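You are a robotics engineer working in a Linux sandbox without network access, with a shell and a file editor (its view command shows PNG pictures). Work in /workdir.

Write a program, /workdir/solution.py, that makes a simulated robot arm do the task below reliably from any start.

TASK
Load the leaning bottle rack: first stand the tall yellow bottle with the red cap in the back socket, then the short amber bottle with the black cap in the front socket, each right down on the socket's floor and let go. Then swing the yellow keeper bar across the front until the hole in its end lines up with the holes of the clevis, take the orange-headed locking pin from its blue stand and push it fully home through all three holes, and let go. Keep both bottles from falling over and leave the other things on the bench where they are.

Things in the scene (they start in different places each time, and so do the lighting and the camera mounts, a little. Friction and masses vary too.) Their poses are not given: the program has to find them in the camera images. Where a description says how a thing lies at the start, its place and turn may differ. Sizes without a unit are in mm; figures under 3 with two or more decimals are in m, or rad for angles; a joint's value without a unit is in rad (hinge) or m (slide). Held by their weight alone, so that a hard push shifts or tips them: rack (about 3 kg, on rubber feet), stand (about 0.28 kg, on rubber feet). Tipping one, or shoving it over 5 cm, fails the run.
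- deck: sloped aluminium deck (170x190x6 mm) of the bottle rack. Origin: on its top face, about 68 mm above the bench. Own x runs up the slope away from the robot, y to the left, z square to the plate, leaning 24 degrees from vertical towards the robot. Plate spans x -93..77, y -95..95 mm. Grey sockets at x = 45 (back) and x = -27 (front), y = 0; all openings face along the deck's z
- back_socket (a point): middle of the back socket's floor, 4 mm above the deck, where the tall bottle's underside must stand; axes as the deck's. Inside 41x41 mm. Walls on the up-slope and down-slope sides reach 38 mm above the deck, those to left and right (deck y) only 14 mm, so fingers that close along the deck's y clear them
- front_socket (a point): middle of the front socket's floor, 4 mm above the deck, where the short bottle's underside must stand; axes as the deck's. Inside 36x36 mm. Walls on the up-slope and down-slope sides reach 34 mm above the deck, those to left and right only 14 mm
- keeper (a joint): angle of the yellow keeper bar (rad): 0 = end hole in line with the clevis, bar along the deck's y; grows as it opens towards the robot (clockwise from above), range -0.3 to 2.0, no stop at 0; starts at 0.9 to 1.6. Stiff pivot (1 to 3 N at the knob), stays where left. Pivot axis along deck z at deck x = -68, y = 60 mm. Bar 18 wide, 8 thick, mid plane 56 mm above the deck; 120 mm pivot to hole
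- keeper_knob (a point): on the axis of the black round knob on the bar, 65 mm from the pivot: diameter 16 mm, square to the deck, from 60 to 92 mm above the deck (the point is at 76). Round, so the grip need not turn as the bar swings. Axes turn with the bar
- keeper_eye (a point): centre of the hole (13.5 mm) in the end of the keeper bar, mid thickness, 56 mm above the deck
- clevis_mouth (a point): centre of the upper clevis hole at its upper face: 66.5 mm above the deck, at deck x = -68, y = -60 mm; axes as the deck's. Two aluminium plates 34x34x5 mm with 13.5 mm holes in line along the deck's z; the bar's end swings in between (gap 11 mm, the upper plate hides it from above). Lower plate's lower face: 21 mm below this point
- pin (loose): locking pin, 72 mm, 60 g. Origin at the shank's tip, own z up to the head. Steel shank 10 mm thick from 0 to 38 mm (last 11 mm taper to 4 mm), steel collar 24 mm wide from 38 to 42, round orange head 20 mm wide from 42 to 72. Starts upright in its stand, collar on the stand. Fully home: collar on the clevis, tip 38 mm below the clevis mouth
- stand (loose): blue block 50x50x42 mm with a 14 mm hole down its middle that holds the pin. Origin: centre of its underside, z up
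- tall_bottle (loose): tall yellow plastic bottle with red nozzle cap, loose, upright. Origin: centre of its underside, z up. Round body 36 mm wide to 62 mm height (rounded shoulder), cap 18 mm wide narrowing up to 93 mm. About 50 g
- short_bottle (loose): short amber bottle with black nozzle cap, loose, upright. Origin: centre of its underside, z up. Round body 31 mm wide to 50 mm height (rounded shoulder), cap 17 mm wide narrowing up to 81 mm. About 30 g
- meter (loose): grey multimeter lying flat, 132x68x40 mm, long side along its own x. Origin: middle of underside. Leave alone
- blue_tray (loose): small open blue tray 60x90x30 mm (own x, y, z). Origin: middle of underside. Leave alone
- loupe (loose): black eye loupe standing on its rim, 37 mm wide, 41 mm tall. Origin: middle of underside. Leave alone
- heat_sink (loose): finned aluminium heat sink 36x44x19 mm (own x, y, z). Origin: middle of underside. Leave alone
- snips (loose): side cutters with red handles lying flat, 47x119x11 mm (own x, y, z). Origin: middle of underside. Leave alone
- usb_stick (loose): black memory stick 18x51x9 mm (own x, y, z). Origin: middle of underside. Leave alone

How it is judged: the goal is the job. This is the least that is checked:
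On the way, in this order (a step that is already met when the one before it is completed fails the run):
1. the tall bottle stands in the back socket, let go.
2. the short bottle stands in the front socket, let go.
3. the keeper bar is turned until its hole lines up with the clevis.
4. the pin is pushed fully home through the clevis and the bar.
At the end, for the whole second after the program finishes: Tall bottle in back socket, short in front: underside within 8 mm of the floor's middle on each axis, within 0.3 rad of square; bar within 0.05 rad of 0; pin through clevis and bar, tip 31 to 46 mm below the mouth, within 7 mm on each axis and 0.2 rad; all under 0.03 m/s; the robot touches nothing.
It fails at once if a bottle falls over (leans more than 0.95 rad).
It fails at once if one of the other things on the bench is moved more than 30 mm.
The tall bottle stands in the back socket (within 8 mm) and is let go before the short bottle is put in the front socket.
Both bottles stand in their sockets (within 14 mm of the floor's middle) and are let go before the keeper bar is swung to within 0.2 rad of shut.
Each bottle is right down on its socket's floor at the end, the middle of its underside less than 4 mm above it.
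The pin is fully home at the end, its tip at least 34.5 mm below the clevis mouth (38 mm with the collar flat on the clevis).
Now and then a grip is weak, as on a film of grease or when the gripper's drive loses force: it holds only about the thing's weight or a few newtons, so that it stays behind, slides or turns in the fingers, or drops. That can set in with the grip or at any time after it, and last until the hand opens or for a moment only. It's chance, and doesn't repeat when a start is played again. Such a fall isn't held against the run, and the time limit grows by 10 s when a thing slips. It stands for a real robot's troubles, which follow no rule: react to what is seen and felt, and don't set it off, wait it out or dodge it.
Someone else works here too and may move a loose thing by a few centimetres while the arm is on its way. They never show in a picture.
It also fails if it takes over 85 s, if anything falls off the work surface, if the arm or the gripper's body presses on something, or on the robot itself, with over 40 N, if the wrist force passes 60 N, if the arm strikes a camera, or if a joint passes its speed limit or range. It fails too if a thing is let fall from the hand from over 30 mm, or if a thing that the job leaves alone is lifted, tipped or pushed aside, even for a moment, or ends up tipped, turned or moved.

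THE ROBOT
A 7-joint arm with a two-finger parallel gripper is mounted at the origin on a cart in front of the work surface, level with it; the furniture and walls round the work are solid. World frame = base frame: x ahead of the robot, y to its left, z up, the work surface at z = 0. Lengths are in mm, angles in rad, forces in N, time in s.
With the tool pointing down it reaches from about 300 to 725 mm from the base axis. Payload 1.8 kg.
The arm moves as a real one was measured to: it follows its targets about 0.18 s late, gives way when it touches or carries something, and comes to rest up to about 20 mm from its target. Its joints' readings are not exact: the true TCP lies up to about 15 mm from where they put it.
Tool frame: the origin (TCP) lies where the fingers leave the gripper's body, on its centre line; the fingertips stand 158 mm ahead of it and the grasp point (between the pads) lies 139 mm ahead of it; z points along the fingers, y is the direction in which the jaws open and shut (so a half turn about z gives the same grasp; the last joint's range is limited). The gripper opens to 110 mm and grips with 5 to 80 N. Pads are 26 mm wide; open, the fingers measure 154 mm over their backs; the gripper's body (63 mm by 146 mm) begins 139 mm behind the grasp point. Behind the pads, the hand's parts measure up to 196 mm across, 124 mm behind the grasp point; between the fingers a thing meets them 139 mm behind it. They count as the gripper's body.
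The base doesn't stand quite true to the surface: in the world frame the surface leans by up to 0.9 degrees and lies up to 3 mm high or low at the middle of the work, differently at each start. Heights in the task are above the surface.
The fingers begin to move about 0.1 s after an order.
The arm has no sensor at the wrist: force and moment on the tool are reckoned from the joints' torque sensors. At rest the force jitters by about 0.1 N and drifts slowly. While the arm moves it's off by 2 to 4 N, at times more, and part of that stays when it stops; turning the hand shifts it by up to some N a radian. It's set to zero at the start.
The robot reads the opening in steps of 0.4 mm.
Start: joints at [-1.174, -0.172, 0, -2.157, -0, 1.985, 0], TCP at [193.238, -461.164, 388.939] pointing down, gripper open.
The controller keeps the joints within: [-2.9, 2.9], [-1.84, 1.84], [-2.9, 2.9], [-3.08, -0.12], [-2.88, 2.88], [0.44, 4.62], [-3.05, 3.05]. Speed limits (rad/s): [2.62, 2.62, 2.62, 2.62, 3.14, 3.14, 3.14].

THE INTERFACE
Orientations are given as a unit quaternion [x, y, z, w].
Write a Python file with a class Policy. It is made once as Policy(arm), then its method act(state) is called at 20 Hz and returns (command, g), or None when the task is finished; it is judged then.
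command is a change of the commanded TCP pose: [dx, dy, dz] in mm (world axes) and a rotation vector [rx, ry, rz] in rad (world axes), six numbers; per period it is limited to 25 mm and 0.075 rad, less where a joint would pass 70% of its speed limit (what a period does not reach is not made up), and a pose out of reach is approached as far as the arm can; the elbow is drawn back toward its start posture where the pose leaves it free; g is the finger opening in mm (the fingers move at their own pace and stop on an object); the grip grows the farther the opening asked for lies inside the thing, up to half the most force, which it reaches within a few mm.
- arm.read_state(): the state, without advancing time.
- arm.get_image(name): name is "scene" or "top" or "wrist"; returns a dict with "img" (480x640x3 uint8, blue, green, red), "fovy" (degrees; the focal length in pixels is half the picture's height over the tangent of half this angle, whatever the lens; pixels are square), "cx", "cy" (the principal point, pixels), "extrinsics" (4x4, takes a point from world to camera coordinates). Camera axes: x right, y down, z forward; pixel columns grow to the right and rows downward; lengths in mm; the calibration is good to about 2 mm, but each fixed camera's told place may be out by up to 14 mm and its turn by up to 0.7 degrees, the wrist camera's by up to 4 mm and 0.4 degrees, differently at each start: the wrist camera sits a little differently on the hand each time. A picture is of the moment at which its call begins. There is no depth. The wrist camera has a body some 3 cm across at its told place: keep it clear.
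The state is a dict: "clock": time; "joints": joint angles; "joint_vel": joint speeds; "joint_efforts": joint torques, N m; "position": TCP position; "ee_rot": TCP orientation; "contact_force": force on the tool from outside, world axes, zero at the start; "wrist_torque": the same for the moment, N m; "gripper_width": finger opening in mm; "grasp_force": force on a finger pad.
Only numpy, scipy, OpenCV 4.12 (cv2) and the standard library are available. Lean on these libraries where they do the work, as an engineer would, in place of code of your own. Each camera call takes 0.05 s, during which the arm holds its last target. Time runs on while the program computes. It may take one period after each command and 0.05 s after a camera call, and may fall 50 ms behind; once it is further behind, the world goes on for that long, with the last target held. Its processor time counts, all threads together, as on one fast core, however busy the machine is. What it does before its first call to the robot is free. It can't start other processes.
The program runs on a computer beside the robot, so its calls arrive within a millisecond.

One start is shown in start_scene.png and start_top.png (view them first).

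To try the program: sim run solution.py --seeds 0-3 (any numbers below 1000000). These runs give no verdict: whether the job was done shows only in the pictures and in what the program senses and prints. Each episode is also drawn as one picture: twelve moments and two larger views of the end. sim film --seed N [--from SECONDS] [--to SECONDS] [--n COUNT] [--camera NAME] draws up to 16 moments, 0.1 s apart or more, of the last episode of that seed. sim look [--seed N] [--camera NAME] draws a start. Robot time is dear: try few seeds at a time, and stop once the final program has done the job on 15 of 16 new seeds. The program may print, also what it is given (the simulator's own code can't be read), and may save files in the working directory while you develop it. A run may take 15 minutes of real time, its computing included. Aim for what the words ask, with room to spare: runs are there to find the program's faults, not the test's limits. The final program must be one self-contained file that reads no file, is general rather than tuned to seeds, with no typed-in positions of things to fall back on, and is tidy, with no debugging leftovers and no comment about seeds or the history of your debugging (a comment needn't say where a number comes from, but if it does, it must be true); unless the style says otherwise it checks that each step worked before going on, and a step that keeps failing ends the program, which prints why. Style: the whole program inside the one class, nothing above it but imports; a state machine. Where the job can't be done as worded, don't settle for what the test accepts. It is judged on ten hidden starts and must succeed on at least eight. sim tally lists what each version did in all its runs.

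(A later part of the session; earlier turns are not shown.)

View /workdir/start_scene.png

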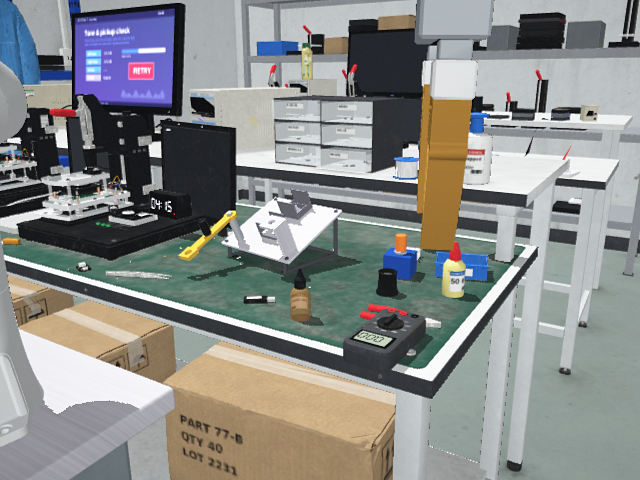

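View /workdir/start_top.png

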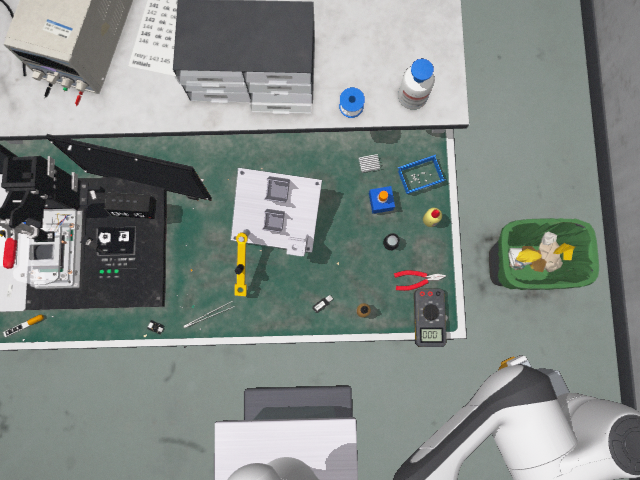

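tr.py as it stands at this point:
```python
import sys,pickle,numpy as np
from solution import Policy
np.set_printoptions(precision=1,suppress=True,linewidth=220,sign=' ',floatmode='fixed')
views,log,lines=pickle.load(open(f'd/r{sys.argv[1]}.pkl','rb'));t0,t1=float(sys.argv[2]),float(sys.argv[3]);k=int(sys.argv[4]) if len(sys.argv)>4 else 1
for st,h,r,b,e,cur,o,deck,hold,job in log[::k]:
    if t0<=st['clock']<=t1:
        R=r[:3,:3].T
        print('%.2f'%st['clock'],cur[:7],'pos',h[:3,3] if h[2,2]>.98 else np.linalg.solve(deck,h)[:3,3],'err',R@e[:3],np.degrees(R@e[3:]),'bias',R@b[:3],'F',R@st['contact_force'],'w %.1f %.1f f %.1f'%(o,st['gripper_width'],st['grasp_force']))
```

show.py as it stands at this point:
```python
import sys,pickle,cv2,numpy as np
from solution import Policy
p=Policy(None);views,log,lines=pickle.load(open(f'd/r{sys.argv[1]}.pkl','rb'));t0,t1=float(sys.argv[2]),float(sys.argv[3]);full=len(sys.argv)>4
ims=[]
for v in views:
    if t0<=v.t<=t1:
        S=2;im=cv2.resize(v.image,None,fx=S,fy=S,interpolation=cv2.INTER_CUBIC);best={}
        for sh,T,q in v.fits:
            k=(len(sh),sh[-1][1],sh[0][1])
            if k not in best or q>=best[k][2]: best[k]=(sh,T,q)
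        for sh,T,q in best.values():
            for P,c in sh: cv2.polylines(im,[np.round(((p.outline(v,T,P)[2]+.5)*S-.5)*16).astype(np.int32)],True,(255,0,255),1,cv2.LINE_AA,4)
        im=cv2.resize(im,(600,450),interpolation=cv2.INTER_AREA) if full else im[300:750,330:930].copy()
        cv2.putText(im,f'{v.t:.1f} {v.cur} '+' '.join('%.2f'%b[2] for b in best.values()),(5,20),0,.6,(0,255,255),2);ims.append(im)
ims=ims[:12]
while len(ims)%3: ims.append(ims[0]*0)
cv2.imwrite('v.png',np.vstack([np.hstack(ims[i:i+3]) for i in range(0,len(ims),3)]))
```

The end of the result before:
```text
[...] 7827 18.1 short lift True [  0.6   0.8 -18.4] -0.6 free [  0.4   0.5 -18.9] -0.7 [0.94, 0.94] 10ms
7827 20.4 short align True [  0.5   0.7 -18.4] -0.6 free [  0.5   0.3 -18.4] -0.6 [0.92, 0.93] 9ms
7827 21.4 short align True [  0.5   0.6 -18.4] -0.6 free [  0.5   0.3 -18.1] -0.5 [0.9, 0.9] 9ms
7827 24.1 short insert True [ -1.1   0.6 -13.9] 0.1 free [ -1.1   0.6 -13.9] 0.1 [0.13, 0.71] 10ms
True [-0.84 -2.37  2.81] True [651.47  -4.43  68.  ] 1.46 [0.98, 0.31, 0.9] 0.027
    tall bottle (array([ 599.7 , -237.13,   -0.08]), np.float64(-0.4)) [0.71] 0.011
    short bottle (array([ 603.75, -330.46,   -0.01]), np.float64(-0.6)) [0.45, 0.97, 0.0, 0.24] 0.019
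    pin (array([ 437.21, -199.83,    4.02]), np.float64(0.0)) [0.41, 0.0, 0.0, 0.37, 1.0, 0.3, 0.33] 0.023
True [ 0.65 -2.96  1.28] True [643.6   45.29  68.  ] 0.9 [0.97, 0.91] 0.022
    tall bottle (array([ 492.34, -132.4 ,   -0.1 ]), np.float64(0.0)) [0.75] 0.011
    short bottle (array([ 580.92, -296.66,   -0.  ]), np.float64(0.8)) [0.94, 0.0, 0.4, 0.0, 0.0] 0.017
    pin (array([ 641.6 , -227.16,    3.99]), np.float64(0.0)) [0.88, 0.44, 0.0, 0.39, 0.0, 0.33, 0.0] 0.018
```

```bash
cd /workdir; head -48 d/r7827.txt; python3 tr.py 7827 21.7 25.5 2;python3 tr.py 7827 6 8.8 3; python3 replay.py inspect; python3 replay.py rack keeper;  python3 show.py 7827 17 26
```

View /workdir/v.png

```text
0.00 > tall bottle survey
0.10 > tall bottle find
0.20   locate (array([ 576.7, -269.3,   -0.1]), array([0., 0., 1.])) [0.9]
0.20 > tall bottle approach
2.60   locate (array([ 588. , -299.1,   -4.5]), array([0., 0., 1.])) [0.67]
2.60 > tall bottle grasp
3.35   track (array([ 587.3, -300.1,   -3. ]), array([  1.4,  -0.5, -99.8]), '') q0.84
4.10   track (array([ 587.8, -299.1,    0.3]), array([  1. ,   0.3, -41.7]), '') q0.89
4.60   track (array([ 588. , -298.8,    0.9]), array([  1.1,  -0.2, -23.3]), '') q0.88
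5.50 > tall bottle lift
6.00   hold True [  1.3   0.2 -22.3] pitch-1.0 q0.92 1 w34.4 f4.9
6.00 > tall bottle carry
8.70 > tall bottle align
8.70   hold True [  1.5   0.2 -27.6] pitch-2.3 q0.93 1 w31.4 f40.0
8.70   rack True [610.3  24.8  68.4] q1.00 [-18.8  21.5  99.1]
9.45   hold True [  1.3   0.4 -28.7] pitch-2.5 q0.92 1 w31.4 f40.0
9.45   rack True [609.3  25.1  67.4] q0.98 [-0.7 -0.1 44.4]
9.80 > tall bottle insert
11.55   hold True [  0.7   0.3 -28.1] pitch-1.9 q0.66 1 w31.4 f40.0
11.55   rack True [608.5  26.   67.2] q1.00 [ 1.3 -0.7  0.3]
11.55 > tall bottle release
12.75 > tall bottle inspect
12.90   rack True [609.8  24.3  67.6] q1.00 
12.90   track (array([646.6,  20.2,  88.1]), array([  -0.1,    1.1, -120.2]), array([-2.8, -0.1, -0.6])) q0.66
12.90 > short bottle find
13.00   locate (array([ 615.1, -199.2,   -0. ]), array([0., 0., 1.])) [0.9, 0.0, 0.0]
13.00 > short bottle approach
14.65   locate (array([ 626.1, -229.9,   -3. ]), array([0., 0., 1.])) [0.12, 0.77]
14.65 > short bottle grasp
15.40   track (array([ 625.9, -229.1,   -2.6]), array([  1.2,   1.8, -89.5]), '') q0.77
16.10   track (array([ 626.4, -228.1,   -1.3]), array([  1.5,   0.1, -38.8]), '') q0.85
16.60   track (array([ 626.5, -227.7,   -0.9]), array([  1. ,  -0.7, -18.5]), '') q0.87
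17.55 > short bottle lift
18.05   hold True [  0.5   0.5 -18.7] pitch-0.7 q0.94 1 w28.0 f18.0
18.05 > short bottle carry
20.45 > short bottle align
20.45   hold True [  0.4   0.2 -18.6] pitch-0.6 q0.88 1 w28.0 f18.0
20.45   rack True [610.4  26.5  68.7] q1.00 [-2.  -0.9 95.6]
21.35   hold True [  0.6   0.2 -18.1] pitch-0.6 q0.89 1 w28.0 f18.0
21.35   rack True [609.8  27.5  68.2] q1.00 [ 0.1  0.3 43.7]
22.30 > short bottle insert
24.10   hold True [ -1.3   0.4 -16. ] pitch-0.6 q0.71 1 w26.5 f40.0
24.10   rack True [608.9  28.4  67.8] q0.99 [ 0.7 -0.2 -1.2]
24.10 > short bottle release
25.30 > short bottle inspect
25.45   rack True [610.2  27.1  68.5] q1.00 
25.45   track (array([580.4,  30.4,  60.5]), array([ -3.4,  -0.3, -97.6]), array([-3.6,  0.1,  0.8])) q0.62
25.45 > keeper reach_knob
21.70 align pos [-27.0  -1.7  60.0] err [-0.4  1.3 -0.9] [ 0.1  0.0  0.0] bias [ 1.4 -2.3  3.7] F [-0.6  5.5  1.4] w 23.0 28.0 f 18.0
21.80 align pos [-28.3  -1.5  58.4] err [ 0.9  1.1  0.6] [ 0.0 -0.1 -0.0] bias [ 1.6 -2.0  3.8] F [ 1.1  6.6  1.3] w 23.0 28.0 f 18.0
21.90 align pos [-28.4  -0.8  58.4] err [ 1.0  0.5  0.7] [ 0.0 -0.1 -0.0] bias [ 1.8 -1.9  4.0] F [ 0.8  6.5  2.2] w 23.0 28.0 f 18.0
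22.00 align pos [-28.5  -0.4  58.4] err [ 1.1 -0.0  0.7] [-0.0 -0.1 -0.0] bias [ 2.0 -1.9  4.1] F [ 0.0  6.1  1.4] w 23.0 28.0 f 18.0
22.10 align pos [-28.5  -0.3  58.5] err [ 1.1 -0.1  0.6] [-0.0 -0.1 -0.0] bias [ 2.3 -1.9  4.2] F [ 0.2  6.2  1.5] w 23.0 28.0 f 18.0
22.20 align pos [-28.4  -0.4  58.5] err [ 1.0  0.1  0.6] [ 0.0 -0.1 -0.0] bias [ 2.5 -1.9  4.4] F [ 0.2  5.9  1.4] w 23.0 28.0 f 18.0
22.30 insert pos [-28.4  -0.6  58.5] err [ 1.0  0.2  0.6] [ 0.0 -0.1 -0.0] bias [ 2.7 -1.9  4.4] F [ 0.3  5.9  1.5] w 23.0 28.0 f 18.0
22.40 insert pos [-28.3  -0.6  58.5] err [ 0.9  0.2  0.6] [ 0.0 -0.1 -0.0] bias [ 2.9 -1.8  4.5] F [ 0.2  6.0  1.6] w 23.0 28.0 f 18.0
22.50 insert pos [-27.1  -0.5  58.1] err [-0.3  0.2 -0.5] [ 0.0  0.1  0.0] bias [ 3.0 -1.8  4.5] F [ 0.3  6.0  2.5] w 23.0 28.0 f 18.0
22.60 insert pos [-26.3  -0.5  56.4] err [-1.1  0.1 -1.3] [ 0.0  0.2  0.0] bias [ 2.8 -1.7  4.4] F [-0.1  7.0  2.8] w 23.0 28.0 f 18.0
22.70 insert pos [-26.4  -0.5  54.1] err [-0.9  0.1 -1.6] [ 0.0  0.1  0.0] bias [ 2.6 -1.7  4.4] F [ 0.5  7.0  2.1] w 23.0 28.0 f 18.0
22.80 insert pos [-26.7  -0.5  51.6] err [-0.7  0.1 -1.6] [ 0.0  0.1  0.0] bias [ 2.4 -1.7  4.4] F [ 1.1  6.9  2.2] w 23.0 28.0 f 18.0
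22.90 insert pos [-26.9  -0.4  49.0] err [-0.4  0.0 -1.4] [ 0.0  0.1  0.0] bias [ 2.3 -1.7  4.4] F [ 1.7  7.1  2.4] w 23.0 28.0 f 18.0
23.00 insert pos [-26.8  -0.5  45.4] err [-0.6  0.1 -1.8] [ 0.0  0.1  0.0] bias [ 2.2 -1.7  4.4] F [-0.3  7.3  3.5] w 23.0 28.0 f 18.0
23.10 insert pos [-26.7  -1.3  40.9] err [-0.7  0.9 -1.8] [ 0.1  0.1  0.0] bias [ 2.1 -1.5  4.4] F [ 0.4  7.9  3.1] w 23.0 28.0 f 18.0
23.20 insert pos [-26.9  -1.5  36.3] err [-0.5  1.1 -1.7] [ 0.0  0.1  0.0] bias [ 2.0 -1.4  4.4] F [ 1.4  7.5  1.8] w 23.0 28.0 f 18.0
23.30 insert pos [-27.2  -0.7  31.8] err [-0.2  0.3 -1.7] [ 0.0  0.0  0.0] bias [ 2.0 -1.3  4.4] F [ 1.5  6.3  2.5] w 23.0 28.0 f 18.0
23.40 insert pos [-27.4   0.0  27.6] err [ 0.1 -0.4 -1.5] [-0.0  0.0 -0.0] bias [ 2.0 -1.3  4.4] F [ 0.7  5.7  0.9] w 23.0 28.0 f 18.0
23.50 insert pos [-27.7   0.3  24.8] err [ 0.3 -0.7 -1.2] [-0.0 -0.0 -0.0] bias [ 2.0 -1.4  4.4] F [ 0.7  7.1  2.0] w 23.0 28.0 f 18.0
23.60 insert pos [-27.5   0.0  22.4] err [ 0.1 -0.4 -1.3] [-0.0  0.0  0.0] bias [ 2.1 -1.5  4.4] F [ 0.4  7.2  2.7] w 23.0 28.0 f 18.0
23.70 insert pos [-27.0  -0.1  20.5] err [-0.4 -0.3 -2.0] [-0.0  0.1  0.0] bias [ 2.0 -1.6  4.4] F [ 1.2  7.0  2.8] w 23.0 28.0 f 18.0
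23.80 insert pos [-26.6  -0.1  19.0] err [-0.7 -0.3 -3.0] [ 0.0  0.1  0.0] bias [ 1.9 -1.7  4.4] F [ 0.8  6.3  2.8] w 23.0 28.0 f 18.0
23.90 insert pos [-26.2   0.0  18.8] err [-1.2 -0.5 -5.2] [ 0.0  0.2 -0.0] bias [ 1.7 -1.7  4.4] F [-0.2  6.1  7.5] w 23.0 26.5 f 40.0
24.00 insert pos [-26.0   0.1  18.8] err [-1.3 -0.5 -7.7] [ 0.1  0.3 -0.0] bias [ 1.4 -1.8  4.4] F [-0.9  6.6  9.4] w 23.0 26.5 f 40.0
24.10 release pos [-24.9  -0.8  18.7] err [-1.4 -0.5 -2.0] [ 0.1  0.3 -0.0] bias [ 1.3 -1.9  4.4] F [-1.5  5.6 10.3] w 23.0 26.5 f 40.0
24.25 release pos [-24.9  -0.8  18.8] err [-1.5 -0.5 -2.1] [ 0.1  0.3  0.0] bias [ 1.3 -1.9  4.4] F [-1.2  6.5  8.1] w 43.0 26.5 f 40.0
24.35 release pos [-24.6  -0.8  18.9] err [-1.7 -0.4 -2.2] [ 0.0  0.3  0.2] bias [ 1.3 -1.9  4.4] F [ 0.3  6.2  1.2] w 43.0 34.8 f 0.0
24.45 release pos [-24.5  -1.0  18.9] err [-1.8 -0.2 -2.2] [-0.0  0.2  0.3] bias [ 1.3 -1.9  4.4] F [ 0.2  6.6  1.3] w 43.0 42.0 f 0.0
24.55 release pos [-24.5  -1.2  18.9] err [-1.8 -0.1 -2.2] [-0.0  0.2  0.3] bias [ 1.1 -1.9  4.2] F [ 0.6  6.7  1.0] w 43.0 42.7 f 0.0
24.65 release pos [-24.5  -1.2  18.9] err [-1.8 -0.1 -2.2] [-0.0  0.2  0.3] bias [ 0.6 -1.9  3.7] F [ 0.4  6.9  0.9] w 43.0 43.1 f 0.0
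24.75 release pos [-24.8  -1.0  19.6] err [-1.5 -0.2 -1.0] [-0.0  0.2  0.0] bias [ 0.4 -1.9  3.5] F [ 0.7  6.9 -0.3] w 43.0 43.1 f 0.0
24.85 release pos [-26.0  -0.8  27.0] err [-0.1 -0.4  1.8] [ 0.1 -0.2 -0.2] bias [ 0.4 -1.9  3.5] F [ 1.0  4.7 -0.5] w 43.0 43.1 f 0.0
24.95 release pos [-25.1  -0.3  44.9] err [-0.6 -0.8  2.6] [ 0.3 -0.3 -0.3] bias [ 0.4 -1.9  3.6] F [ 0.7  7.5 -2.2] w 43.0 43.1 f 0.0
25.05 release pos [-22.6  -0.4  69.2] err [-2.5 -0.8  0.5] [ 0.4 -0.1 -0.2] bias [ 0.4 -1.9  3.6] F [-0.0  6.1  1.6] w 43.0 43.1 f 0.0
25.15 release pos [-21.0  -1.6  91.2] err [-3.7  0.4 -2.7] [ 0.4  0.2 -0.0] bias [ 0.2 -1.9  3.5] F [ 1.2  6.3  3.5] w 43.0 43.1 f 0.0
25.25 release pos [-21.3  -2.8 103.4] err [-3.2  1.6 -4.6] [ 0.2  0.4  0.1] bias [-0.2 -1.7  2.9] F [ 0.3  7.5  3.9] w 43.0 43.1 f 0.0
25.35 inspect pos [-22.7  -2.9 105.2] err [-1.8  1.6 -4.3] [ 0.2  0.3  0.1] bias [-0.7 -1.4  1.9] F [ 0.6  7.1  1.7] w 43.0 43.1 f 0.0
25.45 reach_k pos [-26.7  -0.7 102.4] err [ 0.5  0.8 -1.6] [ 0.1 -0.0  0.0] bias [-0.7 -1.1  1.4] F [ 1.0  6.5  1.6] w 40.0 43.1 f 0.0
6.10 carry pos [ 589.0 -298.2   38.6] err [-0.8 -0.4  0.3] [-0.0  0.1  0.0] bias [-1.3 -0.8  4.1] F [-1.3  0.9 -0.4] w 28.0 34.4 f 4.9
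6.25 carry pos [ 588.8 -298.0   39.4] err [-0.5 -0.3  0.6] [-0.0  0.1  0.0] bias [-1.5 -0.9  4.2] F [-1.8  0.7 -1.4] w 28.0 34.4 f 4.9
6.40 carry pos [ 588.0 -298.1   51.5] err [-0.3  0.4  2.0] [ 0.1 -0.0  0.0] bias [-1.5 -0.9  4.4] F [-2.1  0.2 -1.5] w 28.0 31.4 f 40.0
6.55 carry pos [ 588.6 -298.7   81.1] err [-1.1  0.2  1.9] [ 0.1  0.0  0.0] bias [-1.6 -0.9  4.4] F [-1.7  3.7 -1.7] w 28.0 31.4 f 40.0
6.70 carry pos [ 588.7 -298.7  118.6] err [-1.1  0.1  0.5] [ 0.1  0.1  0.1] bias [-1.6 -0.9  4.5] F [-0.9  0.1  0.4] w 28.0 31.4 f 40.0
6.85 carry pos [ 588.9 -297.4  149.0] err [-1.1 -0.1 -0.7] [-0.0  0.2  0.1] bias [-1.6 -0.8  4.5] F [-1.5  2.0 -0.1] w 28.0 31.4 f 40.0
7.00 carry pos [ 589.5 -289.0  163.0] err [-1.5 -0.6 -0.7] [-0.0  0.0  0.0] bias [-1.7 -0.8  4.4] F [ 2.1  3.1  1.4] w 28.0 31.4 f 40.0
7.15 carry pos [ 589.0 -268.3  165.6] err [-1.2 -0.6 -0.1] [ 0.1 -0.3  0.1] bias [-1.6 -0.6  4.5] F [ 0.6  1.5 -1.1] w 28.0 31.4 f 40.0
7.30 carry pos [ 588.8 -234.1  169.8] err [-0.8 -1.6 -0.9] [-0.1 -0.4  0.2] bias [-1.5 -0.3  4.6] F [ 0.1  1.5 -1.3] w 28.0 31.4 f 40.0
7.45 carry pos [ 587.5 -188.7  176.1] err [-0.0 -2.6 -2.8] [-0.2 -0.4  0.2] bias [-1.3 -0.0  4.6] F [-1.4  2.8  0.3] w 28.0 31.4 f 40.0
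7.60 carry pos [ 585.6 -136.9  181.8] err [ 0.8 -3.3 -3.5] [-0.3 -0.4  0.2] bias [-1.0  0.2  4.7] F [-0.6  4.1 -0.7] w 28.0 31.4 f 40.0
7.75 carry pos [  54.7 -133.0  105.1] err [ 1.4 -3.0 -3.0] [-0.3 -0.3  0.2] bias [-0.7  0.4  4.7] F [ 1.4  4.2  1.4] w 28.0 31.4 f 40.0
7.90 carry pos [ 50.2 -86.0 111.7] err [ 1.4 -2.0 -2.4] [-0.3 -0.3  0.1] bias [-0.4  0.6  4.6] F [-0.2  5.3  1.0] w 28.0 31.4 f 40.0
8.05 carry pos [ 47.0 -47.0 117.1] err [ 1.1 -1.5 -1.9] [-0.3 -0.2  0.1] bias [-0.2  0.6  4.6] F [-1.2  6.0  2.0] w 28.0 31.4 f 40.0
8.20 carry pos [ 45.1 -19.0 120.6] err [ 0.7 -1.5 -1.3] [-0.3 -0.2  0.1] bias [-0.1  0.6  4.5] F [-0.0  7.0  1.4] w 28.0 31.4 f 40.0
8.35 carry pos [ 44.1  -3.4 122.3] err [ 0.4 -1.8 -0.7] [-0.3 -0.2  0.1] bias [ 0.0  0.4  4.4] F [-0.3  5.2  1.6] w 28.0 31.4 f 40.0
8.50 carry pos [  44.0    0.7  122.6] err [ 0.2 -1.1 -0.3] [-0.3 -0.2  0.3] bias [ 0.1 -0.0  4.3] F [-0.1  6.0  1.6] w 28.0 31.4 f 40.0
8.65 carry pos [  44.0    0.6  122.6] err [ 0.1 -0.8 -0.2] [-0.2 -0.2  0.1] bias [ 0.1 -0.3  4.2] F [-0.3  5.6  1.8] w 28.0 31.4 f 40.0
0236 12.8 tall  inspec (array([-3.7, -0.1, -2.0]), array([ 0.5, -0.4])) [1.0, 0.65] 15ms
0236 24.8 short inspec (array([-3.5, -0.6,  0.1]), array([-0.3,  0.4])) [1.0, 0.87] 13ms
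0236 43.0 pin inspec (array([-1.2, -0.0, -0.7]), array([ 0.2, -0.1])) [1.0, 0.63] 13ms
0511 12.8 tall  inspec (array([-3.0, -1.0, -0.5]), array([ 0.2, -0.2])) [0.97, 0.85] 13ms
0511 25.5 short inspec (array([-3.3, -2.5, -2.4]), array([-1.3,  0.1])) [1.0, 0.76] 13ms
0511 51.9 pin inspec (array([-2.0,  1.0, -1.9]), array([ 0.6, -0.3])) [1.0, 0.65] 12ms
1244 12.7 tall  inspec (array([-3.0, -0.3, -1.3]), array([ 0.1, -0.3])) [0.96, 0.87] 13ms
1244 25.1 short inspec (array([-4.3, -1.4, -3.4]), array([-0.6, -0.3])) [1.0, 0.85] 13ms
1244 43.5 pin inspec (array([-3.6,  0.2, -1.7]), array([ 0.6, -0.1])) [1.0, 0.65] 13ms
3673 12.8 tall  inspec (array([-2.8, -1.0, -2.3]), array([-1.1,  0.7])) [0.99, 0.81] 13ms
7827 12.9 tall  inspec (array([-2.5, -0.1, -1.2]), array([-0.3,  0.4])) [1.0, 0.67] 12ms
7827 25.4 short inspec (array([-3.2, -0.2,  0.9]), array([-0.5,  0.3])) [1.0, 0.81] 12ms
0236 26.0 keepe reach_ True [ 650.7    7.3   69.7] True 0.976 [0.95, 0.79] 15ms
0236 29.1 keepe swing True [ 650.6    5.7   70.1] [0.94] 7ms
0236 31.1 keepe check_ True [ 650.8    4.6   69.9] True -0.013 [0.95, 0.73] 14ms
0511 26.8 keepe reach_ True [649.1  -5.8  74.0] True 1.467 [0.99, 0.83] 13ms
0511 27.6 keepe reach_ True [649.0  -5.6  73.8] True 1.467 [1.0, 0.82] 13ms
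0511 33.2 keepe swing True [648.6  -8.2  74.3] [0.96] 7ms
0511 35.2 keepe swing True [648.6  -8.3  74.3] [0.95] 6ms
0511 37.2 keepe swing True [648.5  -8.3  74.2] [0.95] 6ms
0511 40.4 keepe check_ True [649.1  -7.4  74.4] True -0.015 [1.0, 0.64] 12ms
1244 26.4 keepe reach_ True [ 637.3   38.7   71.3] True 0.913 [0.97, 0.74] 13ms
1244 29.4 keepe swing True [ 637.2   37.4   71.1] [0.97] 7ms
1244 31.1 keepe check_ True [ 637.7   36.6   71.5] True -0.001 [0.96, 0.81] 12ms
7827 26.6 keepe reach_ True [ 610.1   30.1   69.1] True 1.298 [1.0, 0.88] 14ms
7827 30.2 keepe swing True [ 609.8   28.2   68.8] [0.96] 7ms
7827 32.0 keepe check_ True [ 610.5   27.2   69.2] True 0.003 [0.96, 0.82] 12ms
```

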